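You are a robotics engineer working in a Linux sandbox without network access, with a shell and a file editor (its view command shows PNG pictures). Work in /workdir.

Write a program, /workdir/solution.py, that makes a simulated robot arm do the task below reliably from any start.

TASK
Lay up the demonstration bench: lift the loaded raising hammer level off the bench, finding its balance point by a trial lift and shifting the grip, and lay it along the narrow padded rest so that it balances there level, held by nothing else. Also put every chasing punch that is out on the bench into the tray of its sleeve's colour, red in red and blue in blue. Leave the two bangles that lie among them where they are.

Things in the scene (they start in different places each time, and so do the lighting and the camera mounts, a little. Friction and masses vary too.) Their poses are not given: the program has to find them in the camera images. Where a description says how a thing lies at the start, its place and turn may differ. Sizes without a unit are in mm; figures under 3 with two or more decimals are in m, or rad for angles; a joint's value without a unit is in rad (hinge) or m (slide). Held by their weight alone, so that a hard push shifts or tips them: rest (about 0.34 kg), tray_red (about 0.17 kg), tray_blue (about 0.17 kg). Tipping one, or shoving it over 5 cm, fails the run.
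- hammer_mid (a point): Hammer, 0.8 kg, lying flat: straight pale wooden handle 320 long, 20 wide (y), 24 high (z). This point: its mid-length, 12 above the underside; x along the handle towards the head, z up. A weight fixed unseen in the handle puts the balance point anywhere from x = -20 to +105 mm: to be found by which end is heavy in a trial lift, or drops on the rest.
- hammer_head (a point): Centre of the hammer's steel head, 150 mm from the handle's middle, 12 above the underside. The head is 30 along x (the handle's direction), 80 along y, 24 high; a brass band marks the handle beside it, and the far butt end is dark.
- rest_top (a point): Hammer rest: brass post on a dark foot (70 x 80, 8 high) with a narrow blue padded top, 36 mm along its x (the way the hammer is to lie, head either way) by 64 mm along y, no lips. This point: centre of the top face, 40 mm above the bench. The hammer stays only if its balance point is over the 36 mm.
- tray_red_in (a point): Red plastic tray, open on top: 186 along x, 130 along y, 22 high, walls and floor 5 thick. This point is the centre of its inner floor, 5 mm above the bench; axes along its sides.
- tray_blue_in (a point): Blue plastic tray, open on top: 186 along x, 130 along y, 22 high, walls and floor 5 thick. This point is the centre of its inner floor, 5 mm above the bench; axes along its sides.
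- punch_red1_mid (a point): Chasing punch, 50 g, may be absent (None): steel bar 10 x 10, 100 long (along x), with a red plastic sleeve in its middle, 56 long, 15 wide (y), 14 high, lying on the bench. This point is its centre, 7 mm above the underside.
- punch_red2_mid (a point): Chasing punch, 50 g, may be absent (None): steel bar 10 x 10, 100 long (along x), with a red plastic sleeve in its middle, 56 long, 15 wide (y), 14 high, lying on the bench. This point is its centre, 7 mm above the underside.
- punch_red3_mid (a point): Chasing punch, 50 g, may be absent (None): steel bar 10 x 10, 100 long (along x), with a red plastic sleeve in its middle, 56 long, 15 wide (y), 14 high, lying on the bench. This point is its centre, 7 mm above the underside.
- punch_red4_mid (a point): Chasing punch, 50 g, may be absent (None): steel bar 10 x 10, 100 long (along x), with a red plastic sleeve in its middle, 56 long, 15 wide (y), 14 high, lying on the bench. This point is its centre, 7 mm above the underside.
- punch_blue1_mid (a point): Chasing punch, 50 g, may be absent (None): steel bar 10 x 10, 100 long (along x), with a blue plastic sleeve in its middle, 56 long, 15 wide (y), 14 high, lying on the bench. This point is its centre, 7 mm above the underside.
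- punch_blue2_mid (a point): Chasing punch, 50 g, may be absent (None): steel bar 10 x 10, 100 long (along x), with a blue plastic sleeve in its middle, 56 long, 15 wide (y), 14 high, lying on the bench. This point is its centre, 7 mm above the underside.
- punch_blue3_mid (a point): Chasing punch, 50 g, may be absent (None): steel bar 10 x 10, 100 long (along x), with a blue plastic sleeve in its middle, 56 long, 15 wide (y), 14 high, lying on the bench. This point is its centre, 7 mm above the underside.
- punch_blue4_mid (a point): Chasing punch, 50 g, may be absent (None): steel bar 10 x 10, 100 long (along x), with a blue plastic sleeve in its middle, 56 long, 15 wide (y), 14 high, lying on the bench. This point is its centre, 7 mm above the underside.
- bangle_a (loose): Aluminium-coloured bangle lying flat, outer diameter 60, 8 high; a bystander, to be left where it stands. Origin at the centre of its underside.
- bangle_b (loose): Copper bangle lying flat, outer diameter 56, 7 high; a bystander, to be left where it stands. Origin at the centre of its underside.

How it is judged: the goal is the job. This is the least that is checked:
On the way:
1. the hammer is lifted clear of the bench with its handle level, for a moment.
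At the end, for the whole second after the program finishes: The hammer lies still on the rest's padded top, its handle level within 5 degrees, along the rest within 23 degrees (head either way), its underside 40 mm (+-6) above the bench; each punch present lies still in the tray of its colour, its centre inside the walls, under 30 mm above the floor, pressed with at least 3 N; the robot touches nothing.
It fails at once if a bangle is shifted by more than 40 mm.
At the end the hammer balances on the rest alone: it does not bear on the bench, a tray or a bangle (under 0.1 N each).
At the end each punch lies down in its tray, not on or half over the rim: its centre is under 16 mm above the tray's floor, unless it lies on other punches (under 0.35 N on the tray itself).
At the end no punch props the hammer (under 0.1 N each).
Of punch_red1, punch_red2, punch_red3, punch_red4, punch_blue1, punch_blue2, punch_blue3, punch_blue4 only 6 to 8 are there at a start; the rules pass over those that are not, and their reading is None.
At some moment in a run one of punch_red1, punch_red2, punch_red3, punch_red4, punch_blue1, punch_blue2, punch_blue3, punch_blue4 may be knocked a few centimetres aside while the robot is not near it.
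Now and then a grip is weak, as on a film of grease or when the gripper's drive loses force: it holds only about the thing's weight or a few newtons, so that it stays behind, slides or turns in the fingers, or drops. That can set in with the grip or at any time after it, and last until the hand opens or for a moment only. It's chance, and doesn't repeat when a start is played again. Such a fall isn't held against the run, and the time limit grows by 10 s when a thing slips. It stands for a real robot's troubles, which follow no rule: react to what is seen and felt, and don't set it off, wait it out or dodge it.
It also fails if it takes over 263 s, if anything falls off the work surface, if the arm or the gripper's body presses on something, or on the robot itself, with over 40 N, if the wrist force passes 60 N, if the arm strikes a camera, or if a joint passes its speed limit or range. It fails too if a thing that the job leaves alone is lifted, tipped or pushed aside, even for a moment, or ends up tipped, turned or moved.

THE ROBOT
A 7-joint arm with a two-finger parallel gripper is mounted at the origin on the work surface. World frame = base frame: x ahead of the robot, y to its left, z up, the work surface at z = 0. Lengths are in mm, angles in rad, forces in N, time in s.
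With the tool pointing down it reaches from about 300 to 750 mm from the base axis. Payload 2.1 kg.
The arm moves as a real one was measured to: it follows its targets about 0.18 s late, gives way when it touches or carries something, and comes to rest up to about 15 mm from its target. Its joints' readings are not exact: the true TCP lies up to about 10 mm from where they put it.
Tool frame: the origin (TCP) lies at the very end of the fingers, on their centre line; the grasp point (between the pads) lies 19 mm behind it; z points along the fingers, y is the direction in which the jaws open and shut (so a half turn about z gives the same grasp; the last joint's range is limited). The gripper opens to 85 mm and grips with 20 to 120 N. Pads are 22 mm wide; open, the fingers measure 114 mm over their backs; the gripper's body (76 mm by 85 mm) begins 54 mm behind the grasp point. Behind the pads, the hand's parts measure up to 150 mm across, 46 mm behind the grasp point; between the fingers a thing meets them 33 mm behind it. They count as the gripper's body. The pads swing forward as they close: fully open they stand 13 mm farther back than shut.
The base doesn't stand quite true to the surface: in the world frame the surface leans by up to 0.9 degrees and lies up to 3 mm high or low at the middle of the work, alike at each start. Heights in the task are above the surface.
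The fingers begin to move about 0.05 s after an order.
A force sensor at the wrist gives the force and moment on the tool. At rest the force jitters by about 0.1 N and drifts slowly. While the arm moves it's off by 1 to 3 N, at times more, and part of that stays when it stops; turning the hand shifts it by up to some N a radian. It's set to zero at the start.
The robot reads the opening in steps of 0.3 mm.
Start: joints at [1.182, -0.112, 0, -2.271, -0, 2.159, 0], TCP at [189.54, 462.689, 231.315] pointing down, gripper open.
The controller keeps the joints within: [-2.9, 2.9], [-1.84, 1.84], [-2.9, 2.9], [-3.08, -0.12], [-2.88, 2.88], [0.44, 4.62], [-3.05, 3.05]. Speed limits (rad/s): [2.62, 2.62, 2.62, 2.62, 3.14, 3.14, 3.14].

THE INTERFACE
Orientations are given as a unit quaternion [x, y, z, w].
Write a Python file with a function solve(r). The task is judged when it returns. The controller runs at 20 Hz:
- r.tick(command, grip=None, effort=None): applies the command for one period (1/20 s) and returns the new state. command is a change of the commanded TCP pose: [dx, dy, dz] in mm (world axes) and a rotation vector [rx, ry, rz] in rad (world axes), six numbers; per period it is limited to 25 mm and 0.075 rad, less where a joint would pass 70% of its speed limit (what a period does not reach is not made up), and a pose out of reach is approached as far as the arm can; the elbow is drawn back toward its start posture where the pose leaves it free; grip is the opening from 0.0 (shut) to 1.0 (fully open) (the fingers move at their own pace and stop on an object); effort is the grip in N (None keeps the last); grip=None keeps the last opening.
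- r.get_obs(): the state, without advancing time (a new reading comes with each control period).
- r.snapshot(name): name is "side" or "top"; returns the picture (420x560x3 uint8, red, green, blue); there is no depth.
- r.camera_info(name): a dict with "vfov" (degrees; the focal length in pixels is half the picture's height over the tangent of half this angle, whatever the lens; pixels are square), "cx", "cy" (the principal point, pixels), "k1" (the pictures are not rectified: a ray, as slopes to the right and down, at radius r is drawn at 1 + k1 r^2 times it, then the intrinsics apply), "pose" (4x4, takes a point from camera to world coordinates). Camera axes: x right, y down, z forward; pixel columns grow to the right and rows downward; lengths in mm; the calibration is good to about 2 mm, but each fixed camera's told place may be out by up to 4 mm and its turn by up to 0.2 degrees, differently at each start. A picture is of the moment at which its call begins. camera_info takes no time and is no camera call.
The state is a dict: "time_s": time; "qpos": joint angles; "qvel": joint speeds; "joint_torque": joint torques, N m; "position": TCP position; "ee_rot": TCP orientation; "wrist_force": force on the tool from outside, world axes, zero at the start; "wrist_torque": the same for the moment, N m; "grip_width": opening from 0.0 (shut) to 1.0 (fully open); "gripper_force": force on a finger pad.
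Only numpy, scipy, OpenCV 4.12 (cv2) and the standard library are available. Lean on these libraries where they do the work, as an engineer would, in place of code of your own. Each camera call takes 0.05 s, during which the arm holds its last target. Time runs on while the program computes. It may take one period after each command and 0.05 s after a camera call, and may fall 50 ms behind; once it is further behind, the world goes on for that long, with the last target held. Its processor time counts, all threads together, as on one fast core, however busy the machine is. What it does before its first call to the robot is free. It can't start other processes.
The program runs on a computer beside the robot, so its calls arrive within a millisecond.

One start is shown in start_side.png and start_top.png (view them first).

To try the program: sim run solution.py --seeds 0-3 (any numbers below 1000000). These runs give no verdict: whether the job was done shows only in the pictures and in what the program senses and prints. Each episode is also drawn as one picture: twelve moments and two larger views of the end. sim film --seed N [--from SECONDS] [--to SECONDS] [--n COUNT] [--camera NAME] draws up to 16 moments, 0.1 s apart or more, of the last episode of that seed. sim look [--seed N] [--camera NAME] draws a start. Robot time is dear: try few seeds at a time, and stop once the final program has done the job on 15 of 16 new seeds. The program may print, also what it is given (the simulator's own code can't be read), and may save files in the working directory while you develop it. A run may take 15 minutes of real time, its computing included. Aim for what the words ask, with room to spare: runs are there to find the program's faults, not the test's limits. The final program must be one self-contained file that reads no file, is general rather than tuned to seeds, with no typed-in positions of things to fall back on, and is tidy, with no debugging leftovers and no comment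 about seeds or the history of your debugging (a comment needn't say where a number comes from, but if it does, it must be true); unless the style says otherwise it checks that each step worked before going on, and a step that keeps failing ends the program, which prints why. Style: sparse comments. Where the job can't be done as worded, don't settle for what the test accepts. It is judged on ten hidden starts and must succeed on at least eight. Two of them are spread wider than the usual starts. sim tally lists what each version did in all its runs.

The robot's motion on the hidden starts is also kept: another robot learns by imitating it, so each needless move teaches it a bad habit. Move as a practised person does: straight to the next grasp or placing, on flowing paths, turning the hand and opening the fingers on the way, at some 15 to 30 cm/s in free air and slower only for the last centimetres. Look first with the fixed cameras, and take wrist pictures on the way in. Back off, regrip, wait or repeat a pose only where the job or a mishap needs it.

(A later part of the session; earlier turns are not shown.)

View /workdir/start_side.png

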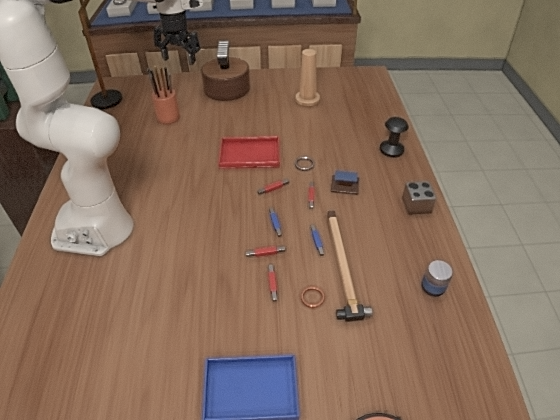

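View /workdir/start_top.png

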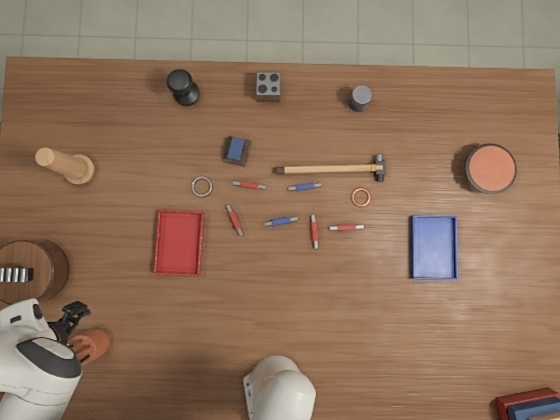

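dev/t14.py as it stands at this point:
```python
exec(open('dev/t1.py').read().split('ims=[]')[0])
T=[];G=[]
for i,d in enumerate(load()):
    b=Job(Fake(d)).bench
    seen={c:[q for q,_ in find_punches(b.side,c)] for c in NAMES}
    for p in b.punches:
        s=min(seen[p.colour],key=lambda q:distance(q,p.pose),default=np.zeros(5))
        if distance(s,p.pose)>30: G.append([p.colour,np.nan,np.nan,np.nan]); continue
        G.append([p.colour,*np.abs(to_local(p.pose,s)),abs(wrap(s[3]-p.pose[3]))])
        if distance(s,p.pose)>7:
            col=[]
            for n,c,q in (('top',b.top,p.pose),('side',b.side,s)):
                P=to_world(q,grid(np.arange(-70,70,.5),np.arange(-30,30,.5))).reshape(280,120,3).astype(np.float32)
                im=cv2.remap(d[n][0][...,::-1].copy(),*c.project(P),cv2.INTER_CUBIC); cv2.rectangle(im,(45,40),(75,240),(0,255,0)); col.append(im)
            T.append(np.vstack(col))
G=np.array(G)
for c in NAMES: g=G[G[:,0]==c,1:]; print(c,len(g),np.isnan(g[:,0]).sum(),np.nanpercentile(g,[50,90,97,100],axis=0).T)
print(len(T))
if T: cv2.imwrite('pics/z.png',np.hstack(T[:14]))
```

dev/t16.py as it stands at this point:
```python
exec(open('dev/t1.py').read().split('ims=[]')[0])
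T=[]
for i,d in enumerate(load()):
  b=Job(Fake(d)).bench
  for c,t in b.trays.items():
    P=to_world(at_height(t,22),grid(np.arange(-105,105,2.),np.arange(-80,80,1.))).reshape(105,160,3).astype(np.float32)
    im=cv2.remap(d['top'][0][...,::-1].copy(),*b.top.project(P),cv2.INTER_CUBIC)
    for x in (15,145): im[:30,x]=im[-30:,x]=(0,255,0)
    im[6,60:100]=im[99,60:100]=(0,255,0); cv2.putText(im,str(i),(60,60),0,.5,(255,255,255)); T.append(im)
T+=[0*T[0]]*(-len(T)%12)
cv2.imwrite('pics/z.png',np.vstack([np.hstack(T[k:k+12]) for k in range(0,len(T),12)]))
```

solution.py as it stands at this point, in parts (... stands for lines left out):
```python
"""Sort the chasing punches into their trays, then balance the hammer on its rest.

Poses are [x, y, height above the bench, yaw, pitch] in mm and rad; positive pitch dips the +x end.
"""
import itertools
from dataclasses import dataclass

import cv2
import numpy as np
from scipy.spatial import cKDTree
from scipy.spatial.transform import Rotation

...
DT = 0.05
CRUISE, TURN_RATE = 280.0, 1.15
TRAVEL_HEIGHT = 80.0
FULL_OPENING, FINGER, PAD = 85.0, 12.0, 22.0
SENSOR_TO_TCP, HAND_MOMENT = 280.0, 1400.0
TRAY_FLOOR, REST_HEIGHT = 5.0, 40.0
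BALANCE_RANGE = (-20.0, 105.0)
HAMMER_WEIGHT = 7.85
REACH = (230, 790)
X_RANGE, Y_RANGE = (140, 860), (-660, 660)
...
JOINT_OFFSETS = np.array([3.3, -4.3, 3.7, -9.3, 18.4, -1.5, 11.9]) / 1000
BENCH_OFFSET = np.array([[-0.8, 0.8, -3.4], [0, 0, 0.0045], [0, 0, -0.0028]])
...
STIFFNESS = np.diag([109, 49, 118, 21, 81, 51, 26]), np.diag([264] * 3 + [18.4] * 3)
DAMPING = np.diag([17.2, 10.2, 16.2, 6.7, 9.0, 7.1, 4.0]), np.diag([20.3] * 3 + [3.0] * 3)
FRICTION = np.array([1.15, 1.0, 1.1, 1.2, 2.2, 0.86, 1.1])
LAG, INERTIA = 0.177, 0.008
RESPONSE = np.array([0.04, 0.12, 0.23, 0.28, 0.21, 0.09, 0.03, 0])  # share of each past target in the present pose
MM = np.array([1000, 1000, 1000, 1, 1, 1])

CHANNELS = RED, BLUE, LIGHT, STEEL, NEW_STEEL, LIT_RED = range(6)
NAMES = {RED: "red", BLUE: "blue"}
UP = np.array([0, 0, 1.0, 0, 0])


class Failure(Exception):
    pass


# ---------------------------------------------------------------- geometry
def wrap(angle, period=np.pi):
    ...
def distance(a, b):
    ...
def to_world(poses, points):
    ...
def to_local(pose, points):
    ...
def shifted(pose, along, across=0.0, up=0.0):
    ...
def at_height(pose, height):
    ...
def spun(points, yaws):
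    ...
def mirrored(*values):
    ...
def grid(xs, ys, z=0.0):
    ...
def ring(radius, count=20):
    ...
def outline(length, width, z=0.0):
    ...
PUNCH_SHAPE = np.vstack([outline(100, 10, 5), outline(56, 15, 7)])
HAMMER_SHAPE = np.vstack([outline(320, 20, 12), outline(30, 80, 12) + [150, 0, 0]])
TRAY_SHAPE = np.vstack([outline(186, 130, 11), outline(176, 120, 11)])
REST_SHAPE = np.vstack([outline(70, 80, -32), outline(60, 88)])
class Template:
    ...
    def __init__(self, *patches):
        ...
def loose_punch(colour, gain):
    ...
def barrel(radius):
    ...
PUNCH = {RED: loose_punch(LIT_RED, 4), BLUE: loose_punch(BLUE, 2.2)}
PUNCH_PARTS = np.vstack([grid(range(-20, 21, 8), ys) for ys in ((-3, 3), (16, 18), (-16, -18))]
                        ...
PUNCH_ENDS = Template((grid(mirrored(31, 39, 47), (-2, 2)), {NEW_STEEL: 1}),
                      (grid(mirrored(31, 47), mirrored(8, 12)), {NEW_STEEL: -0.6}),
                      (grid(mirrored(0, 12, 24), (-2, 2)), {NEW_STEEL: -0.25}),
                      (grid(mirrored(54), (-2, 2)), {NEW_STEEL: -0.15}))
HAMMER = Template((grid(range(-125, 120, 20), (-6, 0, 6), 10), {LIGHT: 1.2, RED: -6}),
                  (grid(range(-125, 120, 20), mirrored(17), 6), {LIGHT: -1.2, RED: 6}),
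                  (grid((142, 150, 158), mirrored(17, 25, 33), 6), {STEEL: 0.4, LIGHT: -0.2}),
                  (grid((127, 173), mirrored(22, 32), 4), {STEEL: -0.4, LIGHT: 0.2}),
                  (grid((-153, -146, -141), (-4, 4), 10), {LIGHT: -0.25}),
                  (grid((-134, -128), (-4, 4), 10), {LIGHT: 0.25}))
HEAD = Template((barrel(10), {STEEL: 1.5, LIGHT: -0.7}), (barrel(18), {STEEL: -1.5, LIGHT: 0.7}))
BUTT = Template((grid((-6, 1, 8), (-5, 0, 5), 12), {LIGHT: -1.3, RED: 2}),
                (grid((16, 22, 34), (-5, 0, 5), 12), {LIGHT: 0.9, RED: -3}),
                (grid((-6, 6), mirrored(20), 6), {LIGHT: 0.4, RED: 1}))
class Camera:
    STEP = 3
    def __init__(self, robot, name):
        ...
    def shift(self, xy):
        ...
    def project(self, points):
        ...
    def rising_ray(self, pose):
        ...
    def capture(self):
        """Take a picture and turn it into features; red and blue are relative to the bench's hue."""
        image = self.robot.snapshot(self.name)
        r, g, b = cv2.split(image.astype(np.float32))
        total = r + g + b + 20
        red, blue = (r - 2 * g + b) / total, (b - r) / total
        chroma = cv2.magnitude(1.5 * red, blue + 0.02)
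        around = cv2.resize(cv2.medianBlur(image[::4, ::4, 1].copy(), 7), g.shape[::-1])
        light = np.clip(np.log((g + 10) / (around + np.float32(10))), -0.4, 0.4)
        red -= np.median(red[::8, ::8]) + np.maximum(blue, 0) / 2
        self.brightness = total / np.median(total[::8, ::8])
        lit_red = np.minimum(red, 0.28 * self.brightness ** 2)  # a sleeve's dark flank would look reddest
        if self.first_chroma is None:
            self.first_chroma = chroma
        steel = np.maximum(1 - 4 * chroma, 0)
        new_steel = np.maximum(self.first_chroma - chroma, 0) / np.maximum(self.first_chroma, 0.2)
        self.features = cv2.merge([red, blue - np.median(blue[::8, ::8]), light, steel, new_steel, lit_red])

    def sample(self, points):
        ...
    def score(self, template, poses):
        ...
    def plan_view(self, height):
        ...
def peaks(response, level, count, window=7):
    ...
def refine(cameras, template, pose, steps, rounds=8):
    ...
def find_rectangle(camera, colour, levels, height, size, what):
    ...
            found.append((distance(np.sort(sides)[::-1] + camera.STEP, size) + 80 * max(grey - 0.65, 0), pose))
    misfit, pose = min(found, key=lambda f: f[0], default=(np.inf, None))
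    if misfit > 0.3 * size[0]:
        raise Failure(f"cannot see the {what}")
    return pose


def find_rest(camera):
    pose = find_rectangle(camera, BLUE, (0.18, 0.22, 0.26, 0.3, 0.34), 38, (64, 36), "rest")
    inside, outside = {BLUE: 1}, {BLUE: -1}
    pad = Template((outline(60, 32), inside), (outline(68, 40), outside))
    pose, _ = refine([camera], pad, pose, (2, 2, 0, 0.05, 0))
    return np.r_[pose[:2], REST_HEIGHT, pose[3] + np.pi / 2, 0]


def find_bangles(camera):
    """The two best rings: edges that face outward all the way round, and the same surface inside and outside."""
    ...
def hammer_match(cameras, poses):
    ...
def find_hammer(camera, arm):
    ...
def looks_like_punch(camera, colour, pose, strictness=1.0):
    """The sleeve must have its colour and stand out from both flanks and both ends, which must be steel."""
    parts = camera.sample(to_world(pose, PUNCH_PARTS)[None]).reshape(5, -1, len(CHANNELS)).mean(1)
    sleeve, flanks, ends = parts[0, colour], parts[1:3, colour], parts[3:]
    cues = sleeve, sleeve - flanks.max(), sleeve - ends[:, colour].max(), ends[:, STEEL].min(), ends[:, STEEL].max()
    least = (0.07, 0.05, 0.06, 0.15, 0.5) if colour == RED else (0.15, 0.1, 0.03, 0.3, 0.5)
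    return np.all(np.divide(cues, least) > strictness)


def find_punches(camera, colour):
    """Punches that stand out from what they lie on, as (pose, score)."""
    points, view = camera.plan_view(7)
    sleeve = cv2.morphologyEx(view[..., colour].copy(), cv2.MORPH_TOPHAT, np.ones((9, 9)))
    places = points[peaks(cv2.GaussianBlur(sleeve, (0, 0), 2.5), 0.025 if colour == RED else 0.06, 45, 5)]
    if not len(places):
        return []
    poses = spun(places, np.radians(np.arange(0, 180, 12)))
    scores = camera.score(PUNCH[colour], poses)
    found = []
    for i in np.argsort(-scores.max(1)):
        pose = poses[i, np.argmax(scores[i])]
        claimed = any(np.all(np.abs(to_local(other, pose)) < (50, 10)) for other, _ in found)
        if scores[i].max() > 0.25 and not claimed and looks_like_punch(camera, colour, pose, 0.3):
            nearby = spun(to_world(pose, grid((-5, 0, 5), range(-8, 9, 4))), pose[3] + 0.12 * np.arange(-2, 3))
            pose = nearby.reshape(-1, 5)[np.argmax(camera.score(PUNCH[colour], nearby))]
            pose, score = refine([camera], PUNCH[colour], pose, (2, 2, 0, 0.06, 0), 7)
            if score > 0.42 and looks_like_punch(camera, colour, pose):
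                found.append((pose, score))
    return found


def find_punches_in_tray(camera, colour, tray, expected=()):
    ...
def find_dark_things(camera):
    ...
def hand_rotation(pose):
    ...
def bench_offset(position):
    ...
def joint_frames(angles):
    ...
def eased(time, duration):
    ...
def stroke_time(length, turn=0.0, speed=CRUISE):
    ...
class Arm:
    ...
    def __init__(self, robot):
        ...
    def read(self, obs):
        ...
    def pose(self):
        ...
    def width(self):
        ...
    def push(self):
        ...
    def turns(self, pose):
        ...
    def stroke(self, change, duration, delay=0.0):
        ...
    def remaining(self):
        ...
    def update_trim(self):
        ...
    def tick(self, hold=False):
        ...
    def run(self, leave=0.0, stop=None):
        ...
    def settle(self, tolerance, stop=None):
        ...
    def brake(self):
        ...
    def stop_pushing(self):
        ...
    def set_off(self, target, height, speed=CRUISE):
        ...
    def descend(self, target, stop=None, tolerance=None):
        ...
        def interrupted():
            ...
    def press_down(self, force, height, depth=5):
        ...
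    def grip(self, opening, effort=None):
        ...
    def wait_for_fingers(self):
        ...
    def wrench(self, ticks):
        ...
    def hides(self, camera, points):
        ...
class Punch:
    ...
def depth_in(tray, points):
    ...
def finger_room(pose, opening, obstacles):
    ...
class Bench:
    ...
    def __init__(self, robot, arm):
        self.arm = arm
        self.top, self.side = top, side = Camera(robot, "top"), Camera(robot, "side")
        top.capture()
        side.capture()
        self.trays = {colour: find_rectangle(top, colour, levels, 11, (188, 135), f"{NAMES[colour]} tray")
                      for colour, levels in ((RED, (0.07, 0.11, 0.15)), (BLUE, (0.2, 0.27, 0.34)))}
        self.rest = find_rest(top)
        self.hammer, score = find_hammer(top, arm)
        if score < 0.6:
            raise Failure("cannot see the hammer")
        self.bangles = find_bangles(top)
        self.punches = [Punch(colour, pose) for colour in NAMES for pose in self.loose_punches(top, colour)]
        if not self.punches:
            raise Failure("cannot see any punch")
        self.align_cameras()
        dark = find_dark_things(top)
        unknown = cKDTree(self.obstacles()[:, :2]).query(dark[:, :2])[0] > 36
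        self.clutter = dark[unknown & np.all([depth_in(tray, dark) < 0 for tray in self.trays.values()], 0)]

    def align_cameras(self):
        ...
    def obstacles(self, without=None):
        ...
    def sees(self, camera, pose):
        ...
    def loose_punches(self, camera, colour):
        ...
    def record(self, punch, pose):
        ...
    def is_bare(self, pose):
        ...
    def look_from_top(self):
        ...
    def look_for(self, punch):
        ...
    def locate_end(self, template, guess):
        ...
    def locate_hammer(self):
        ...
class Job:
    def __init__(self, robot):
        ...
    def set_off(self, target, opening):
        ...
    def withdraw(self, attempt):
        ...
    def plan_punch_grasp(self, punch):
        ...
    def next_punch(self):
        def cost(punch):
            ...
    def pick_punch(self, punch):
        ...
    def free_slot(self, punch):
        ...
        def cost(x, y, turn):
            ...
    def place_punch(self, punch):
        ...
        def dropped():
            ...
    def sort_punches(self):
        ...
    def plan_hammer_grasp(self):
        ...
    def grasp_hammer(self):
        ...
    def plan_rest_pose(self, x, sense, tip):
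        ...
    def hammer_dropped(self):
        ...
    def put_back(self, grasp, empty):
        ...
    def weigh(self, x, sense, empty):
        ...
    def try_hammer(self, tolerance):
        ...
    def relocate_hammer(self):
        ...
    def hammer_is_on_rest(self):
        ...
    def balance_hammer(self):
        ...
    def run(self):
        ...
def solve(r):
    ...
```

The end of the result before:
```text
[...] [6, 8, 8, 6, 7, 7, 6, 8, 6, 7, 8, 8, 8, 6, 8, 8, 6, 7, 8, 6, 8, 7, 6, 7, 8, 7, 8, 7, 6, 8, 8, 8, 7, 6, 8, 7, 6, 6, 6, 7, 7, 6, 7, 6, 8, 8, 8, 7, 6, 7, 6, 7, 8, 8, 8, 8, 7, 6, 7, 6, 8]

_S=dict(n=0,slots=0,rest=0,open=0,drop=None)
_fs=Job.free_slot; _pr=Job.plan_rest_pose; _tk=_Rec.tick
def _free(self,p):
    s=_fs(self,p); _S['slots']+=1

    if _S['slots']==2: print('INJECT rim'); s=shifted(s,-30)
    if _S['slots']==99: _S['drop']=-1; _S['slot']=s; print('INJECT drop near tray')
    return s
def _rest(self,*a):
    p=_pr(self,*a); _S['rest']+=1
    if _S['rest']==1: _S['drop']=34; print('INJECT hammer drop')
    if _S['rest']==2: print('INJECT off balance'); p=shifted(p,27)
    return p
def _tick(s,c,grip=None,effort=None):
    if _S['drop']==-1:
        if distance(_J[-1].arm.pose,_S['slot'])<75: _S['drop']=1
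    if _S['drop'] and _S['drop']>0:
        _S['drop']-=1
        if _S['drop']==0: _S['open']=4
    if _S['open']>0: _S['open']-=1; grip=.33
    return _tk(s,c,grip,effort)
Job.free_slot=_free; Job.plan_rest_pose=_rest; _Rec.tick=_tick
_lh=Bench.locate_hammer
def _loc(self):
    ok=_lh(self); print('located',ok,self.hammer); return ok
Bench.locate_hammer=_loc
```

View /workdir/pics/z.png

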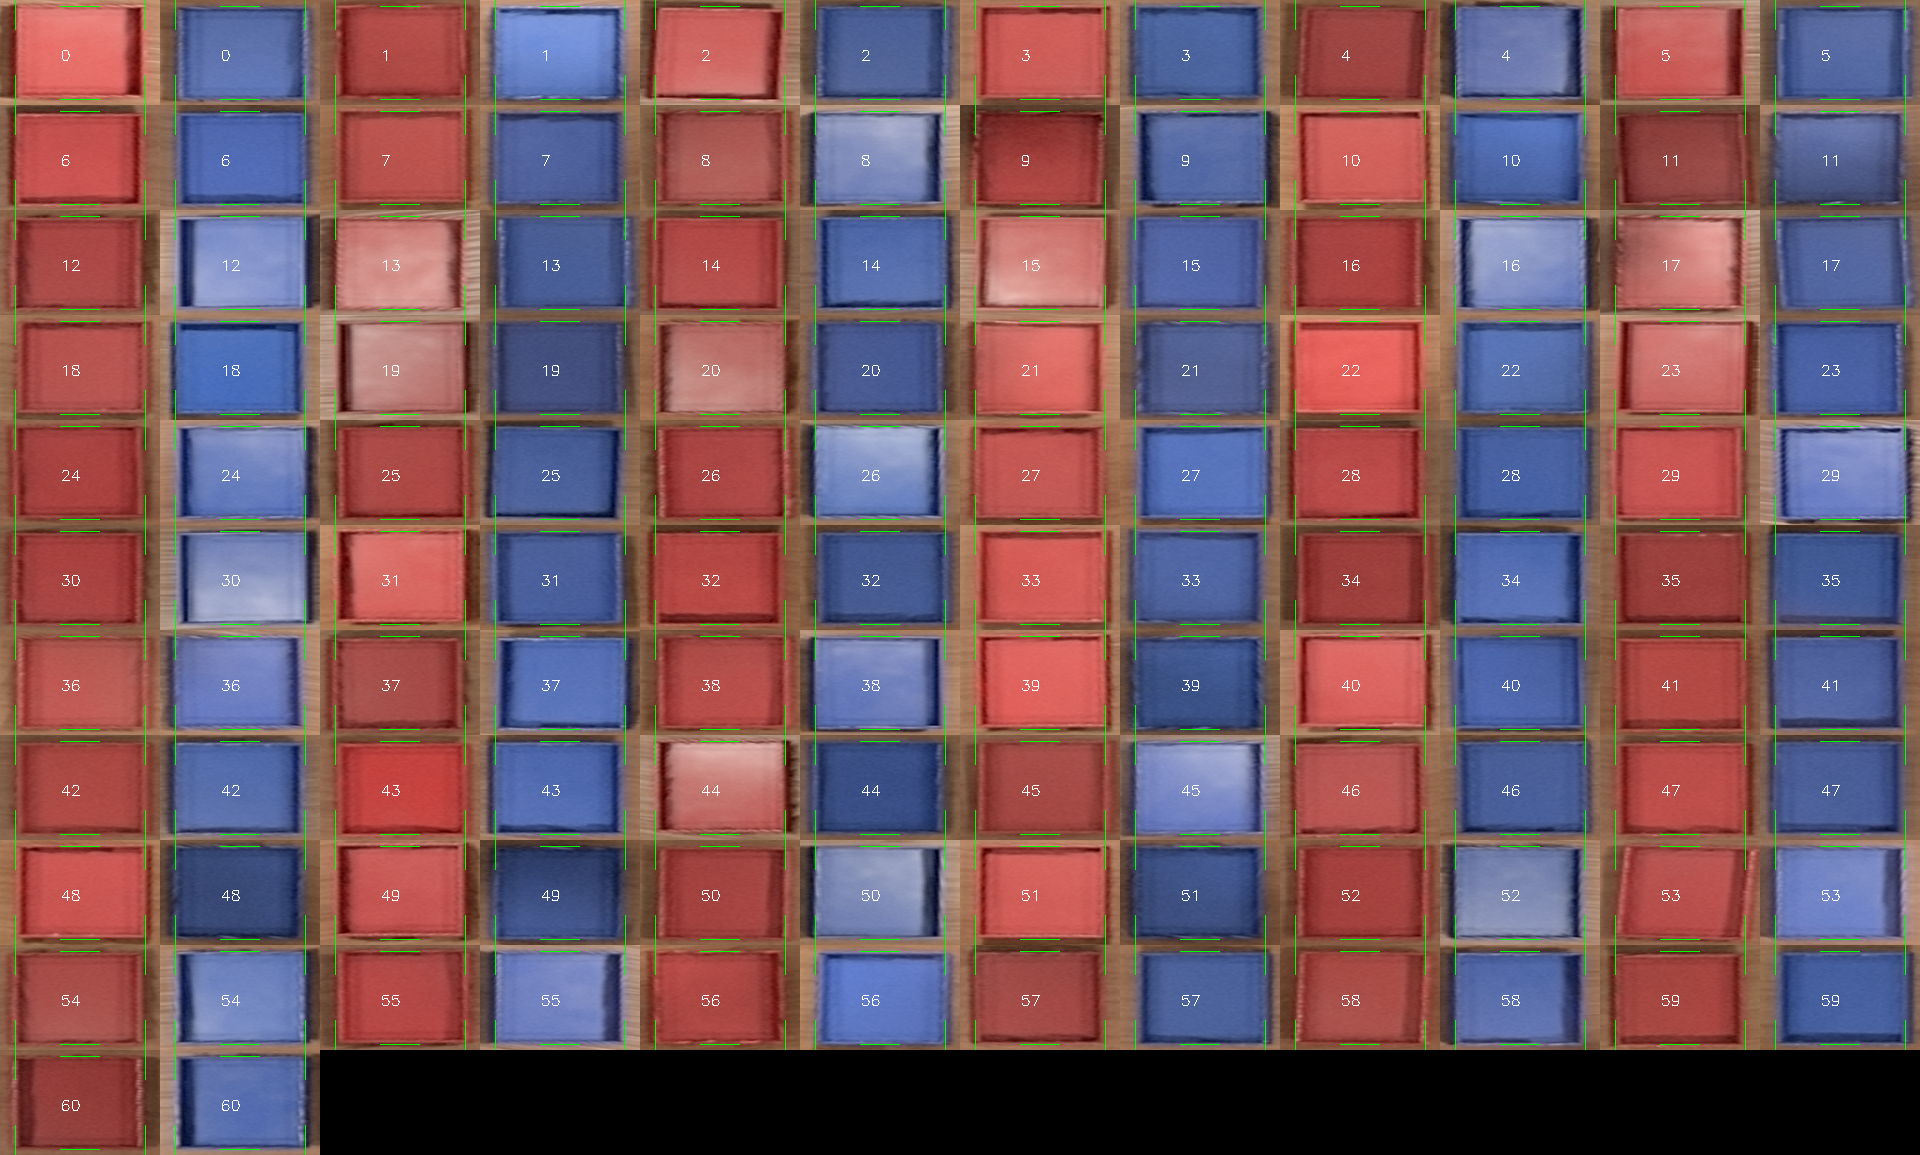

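```bash
cd /workdir; python3 - <<'E'
s=open('solution.py').read()
s=s.replace("""        around = cv2.resize(cv2.medianBlur(image[::4, ::4, 1].copy(), 7), g.shape[::-1])
        light = np.clip(np.log((g + 10) / (around + np.float32(10))), -0.4, 0.4)
""","""        around = cv2.resize(cv2.medianBlur(image[::4, ::4].copy(), 7), g.shape[::-1]).astype(np.float32)
        light = np.clip(np.log((g + 10) / (around[..., 1] + 10)), -0.4, 0.4)
""")
s=s.replace("""        lit_red = np.minimum(red, 0.28 * self.brightness ** 2)  # a sleeve's dark flank would look reddest
""","""        shade = total / (sum(cv2.split(around)) + 20)
        lit_red = np.minimum(red, 0.28 * shade ** 2)  # a sleeve's dark flank would look reddest
""")
s=s.replace('''NAMES = {RED: "red", BLUE: "blue"}
''','''NAMES = {RED: "red", BLUE: "blue"}
SLEEVE = {RED: LIT_RED, BLUE: BLUE}
''')
s=s.replace("""    sleeve, flanks, ends = parts[0, colour], parts[1:3, colour], parts[3:]
    cues = sleeve, sleeve - flanks.max(), sleeve - ends[:, colour].max(), ends[:, STEEL].min(), ends[:, STEEL].max()
""","""    hue, steel = parts[:, SLEEVE[colour]], parts[3:, STEEL]
    cues = hue[0], hue[0] - hue[1:3].max(), hue[0] - hue[3:].max(), steel.min(), steel.max()
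""")
s=s.replace("cv2.morphologyEx(view[..., colour].copy(), cv2.MORPH_TOPHAT, np.ones((9, 9)))","cv2.morphologyEx(view[..., SLEEVE[colour]].copy(), cv2.MORPH_TOPHAT, np.ones((9, 9)))")
s=s.replace('''def find_rest(camera):
    pose = find_rectangle(camera, BLUE, (0.18, 0.22, 0.26, 0.3, 0.34), 38, (64, 36), "rest")
    inside, outside = {BLUE: 1}, {BLUE: -1}
    pad = Template((outline(60, 32), inside), (outline(68, 40), outside))
''','''def find_tray(camera, colour):
    levels = (0.07, 0.11, 0.15) if colour == RED else (0.2, 0.27, 0.34)
    pose = find_rectangle(camera, colour, levels, 11, (188, 135), f"{NAMES[colour]} tray")
    walls = Template((outline(183, 129), {colour: 1}), (outline(195, 141), {colour: -1}))
    return refine([camera], walls, pose, (2, 2, 0, 0.02, 0), 10)[0]


def find_rest(camera):
    pose = find_rectangle(camera, BLUE, (0.18, 0.22, 0.26, 0.3, 0.34), 38, (64, 36), "rest")
    pad = Template((outline(60, 32), {BLUE: 1}), (outline(68, 40), {BLUE: -1}))
''')
s=s.replace('''{colour: find_rectangle(top, colour, levels, 11, (188, 135), f"{NAMES[colour]} tray")
                      for colour, levels in ((RED, (0.07, 0.11, 0.15)), (BLUE, (0.2, 0.27, 0.34)))}''','{colour: find_tray(top, colour) for colour in NAMES}')
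open('solution.py','w').write(s)
E
export OMP_NUM_THREADS=1; python3 dev/t14.py; python3 dev/t8.py; python3 dev/t16.py
```

View /workdir/pics/z.png

```text
0 212 24 [[0.83 2.83 3.83 5.81]
 [0.9  2.34 3.4  3.83]
 [0.01 0.03 0.05 0.06]]
1 221 11 [[1.02 3.17 3.89 5.3 ]
 [0.62 2.   3.17 8.98]
 [0.01 0.03 0.05 0.25]]
1
n score strict ham match dyaw z room shx shy restx resty trayx trayy hamr
[[  6.     0.62   1.4    0.81   0.5    0.    12.     7.19  -5.3   -3.8  555.77  34.73 295.68 329.45   0.32]
 [  6.     0.63   1.4    0.92   0.53   0.    12.     7.57  -3.45  -3.51 569.15  48.18 297.21 347.56   0.34]
 [  7.     0.72   1.6    1.23   0.72   0.    12.    11.    -0.     0.17 655.43 163.32 372.19 414.38   0.4 ]
 [  8.     0.79   1.7    1.41   0.84   0.01  12.    12.     3.11   4.24 699.06 263.84 474.25 462.37   0.7 ]
 [  8.     0.81   1.7    1.43   0.85   0.02  12.82  12.     5.72   5.   710.05 271.01 512.24 465.02   0.88]]
[6, 8, 8, 6, 7, 7, 6, 8, 6, 7, 8, 8, 8, 6, 8, 8, 6, 7, 8, 6, 8, 7, 6, 7, 8, 7, 8, 7, 6, 8, 8, 8, 7, 6, 8, 7, 6, 6, 6, 7, 7, 6, 7, 6, 8, 8, 8, 7, 6, 7, 6, 8, 8, 8, 8, 8, 7, 6, 7, 6, 8]
```

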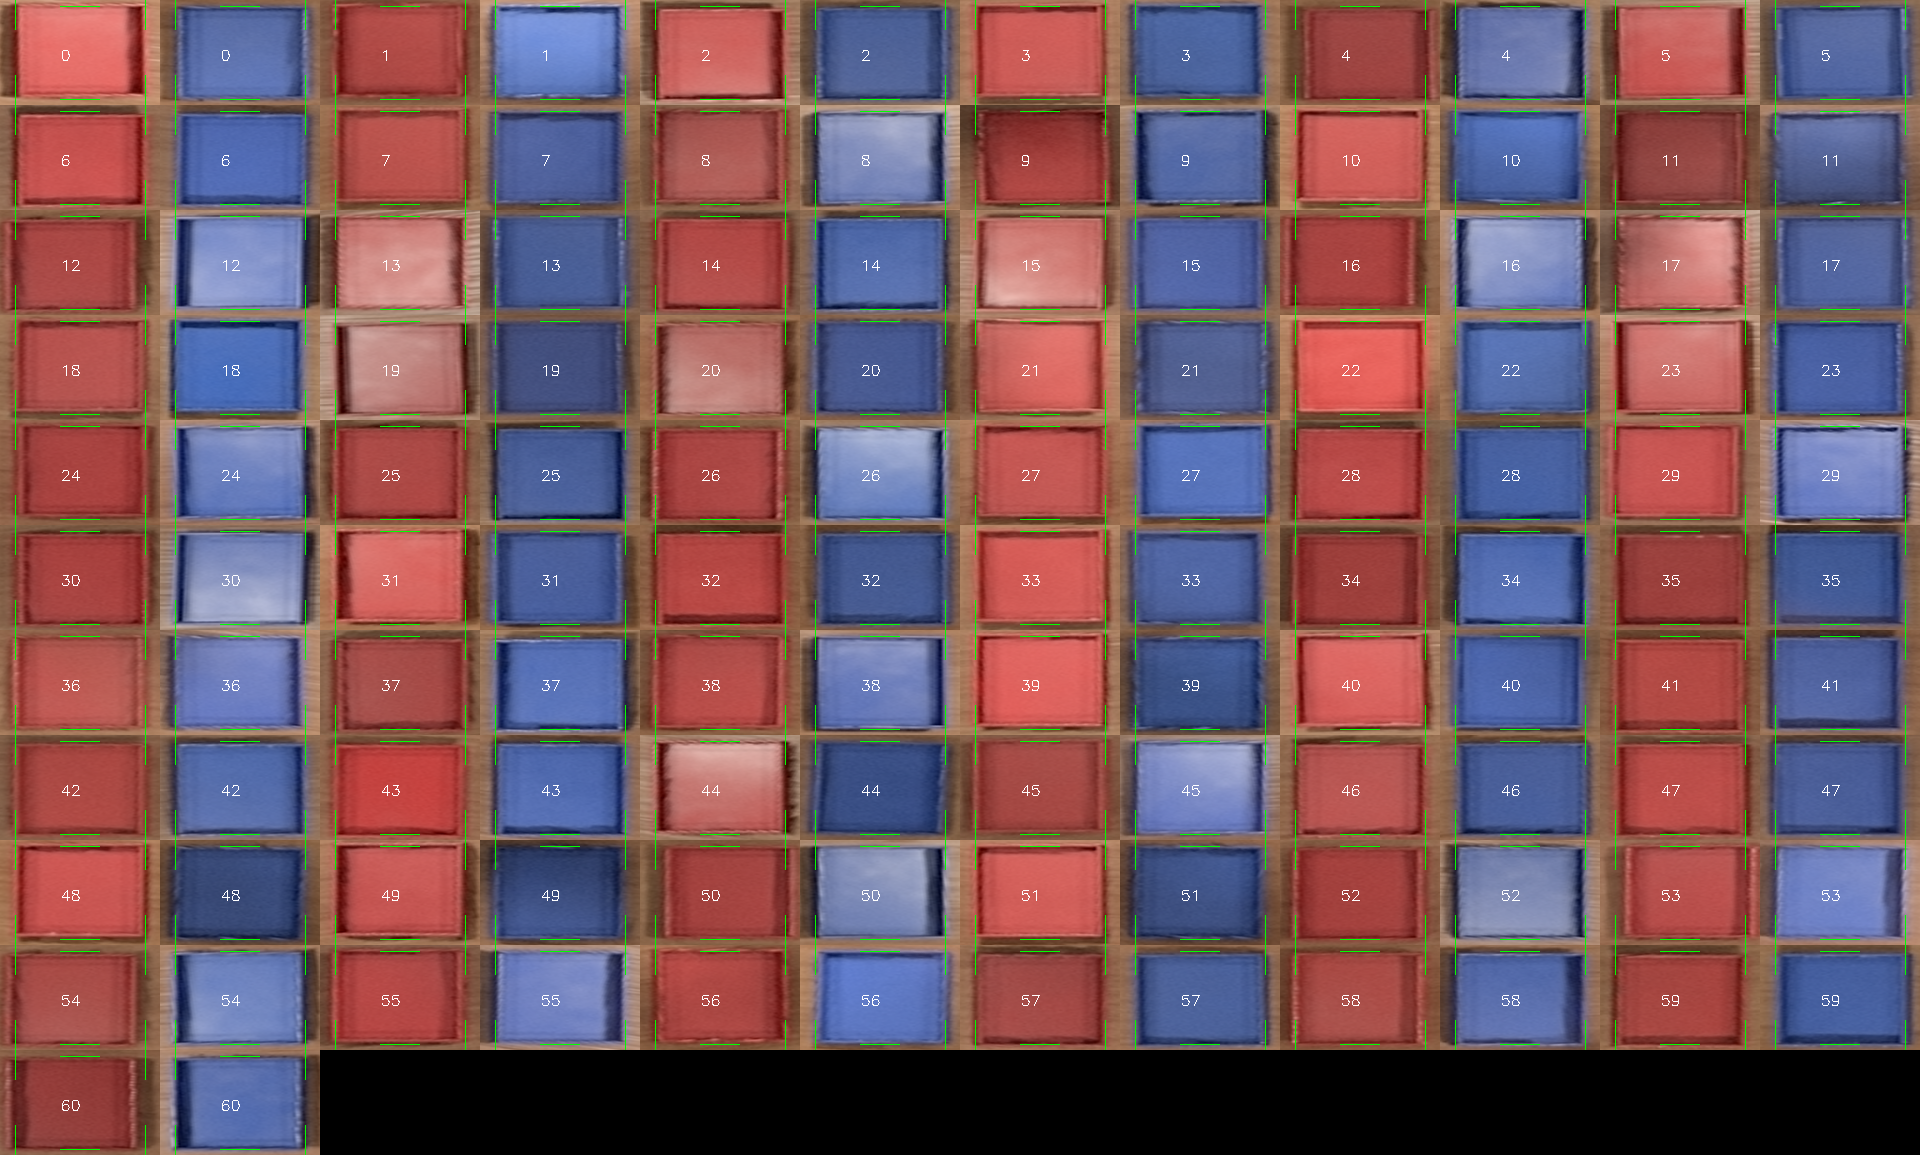

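```bash
cd /workdir; cat > dev/t17.py <<'E'
exec(open('dev/t1.py').read().split('ims=[]')[0])
D=load(); T=[]
for i,c in ((53,0),(12,0),(60,0),(4,0),(16,0),(13,0),(19,0),(22,0),(29,1),(30,1),(23,1),(53,1)):
    d=D[i]; b=Job(Fake(d)).bench; t=b.trays[c]
    P=to_world(at_height(t,22),grid(np.arange(-70,70,1.),np.arange(-100,100,1/3))).reshape(140,600,3).astype(np.float32)
    im=cv2.remap(d['top'][0][...,::-1].copy(),*b.top.project(P),cv2.INTER_CUBIC); f=b.top.sample(P)[...,c].mean(0)
    p=im.mean(0); g=np.full((200,600,3),255,np.uint8)
    B,G,R_=p.T
    for v,col in ((B,(255,0,0)),(G,(0,160,0)),(R_,(0,0,255)),(f*300+10,(0,0,0)),((R_-2*G+B if c==0 else (B-R_)/2+20)+20,(255,0,255))): cv2.polylines(g,[np.int32(np.c_[np.arange(600),199-v])],False,col)
    o=np.vstack([im[:70],g]); o[:,105]=o[:,495]=(0,200,200); cv2.putText(o,f'{i} y={t[1]:.0f}',(250,40),0,.7,(255,255,255)); T.append(o)
cv2.imwrite('pics/z.png',np.vstack([np.hstack(T[k:k+3]) for k in range(0,12,3)]))
E
python3 dev/t17.py
```

View /workdir/pics/z.png

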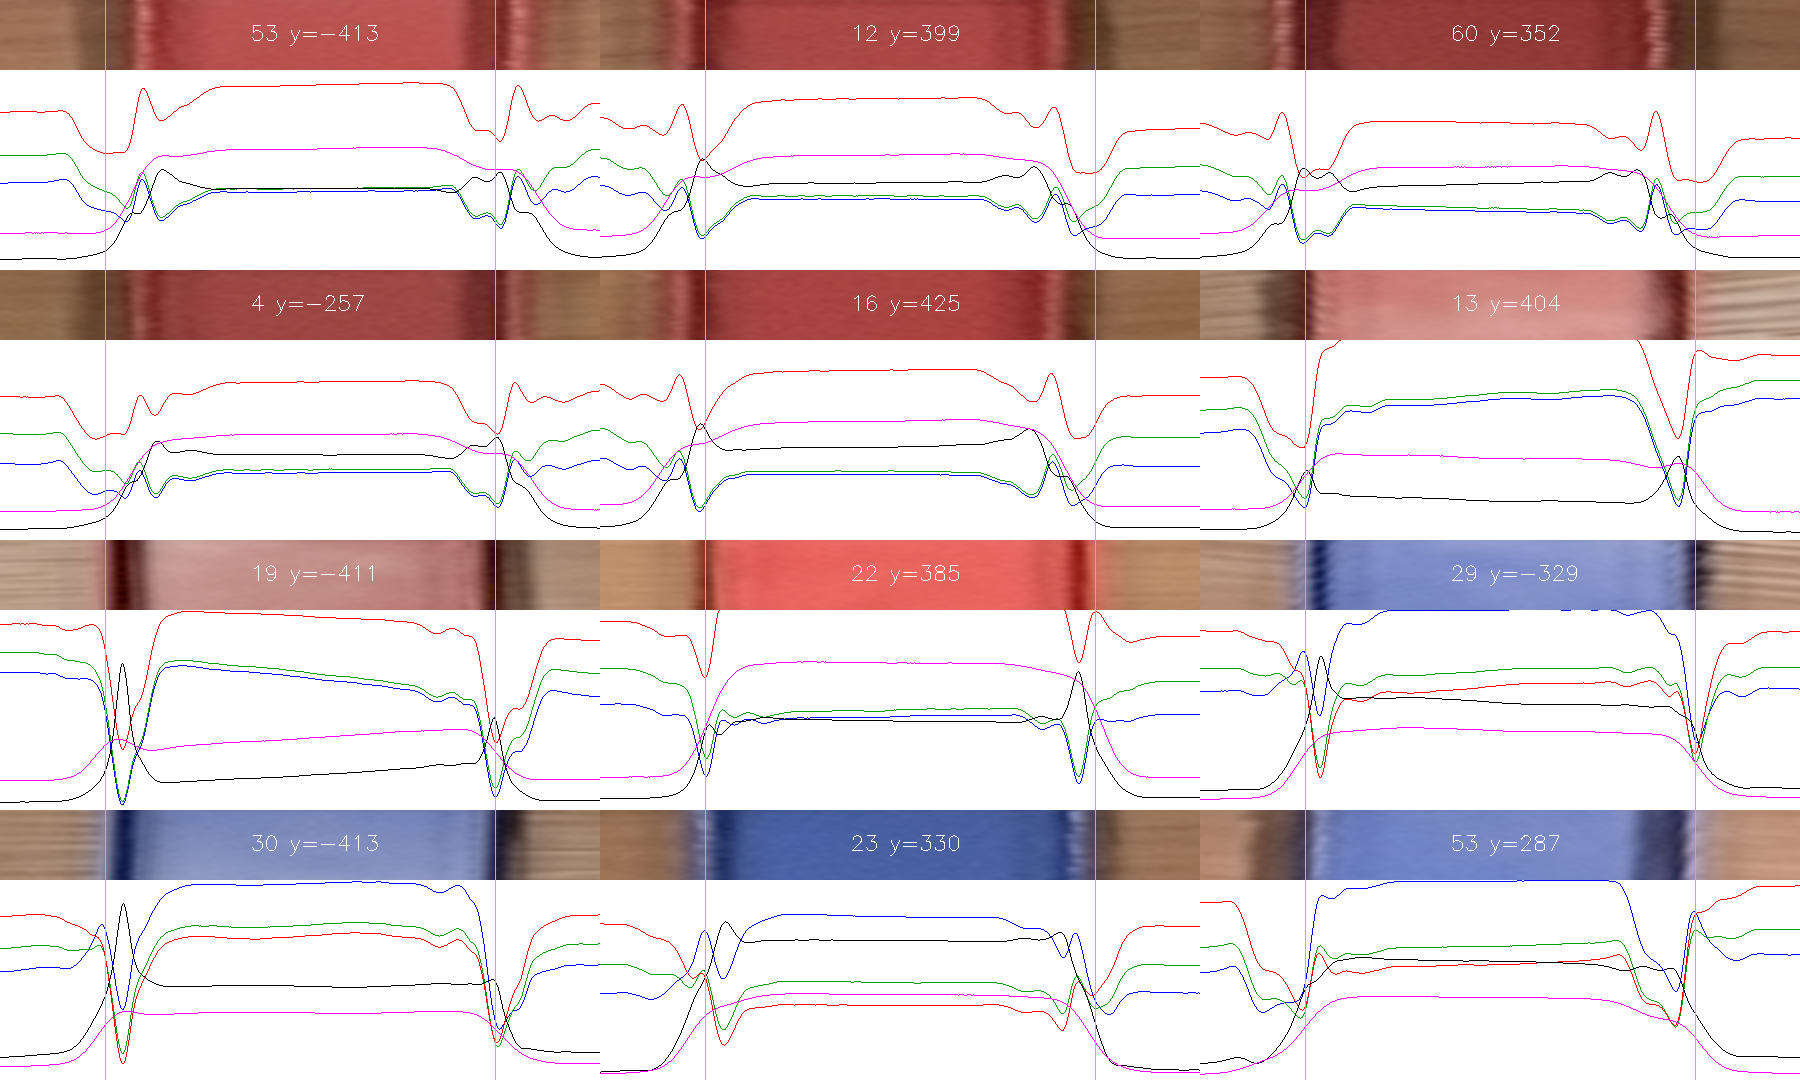

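```bash
cd /workdir; python3 - <<'E'
s=open('solution.py').read()
s=s.replace('''    walls = Template((outline(183, 129), {colour: 1}), (outline(195, 141), {colour: -1}))
    return refine([camera], walls, pose, (2, 2, 0, 0.02, 0), 10)[0]
''','''    vivid = copy.copy(camera)
    vivid.features = camera.features * camera.brightness[..., None]  # so that shadows do not pull at the edges
    walls = Template((outline(182, 128), {colour: 1}), (outline(194, 140), {colour: -1}))
    return refine([vivid], walls, pose, (2, 2, 0, 0.02, 0), 10)[0]
''').replace("import itertools\n","import copy\nimport itertools\n")
open('solution.py','w').write(s)
E
export OMP_NUM_THREADS=1; python3 dev/t17.py; cp pics/z.png pics/z2.png; python3 dev/t16.py
```

View /workdir/pics/z2.png

View /workdir/pics/z.png

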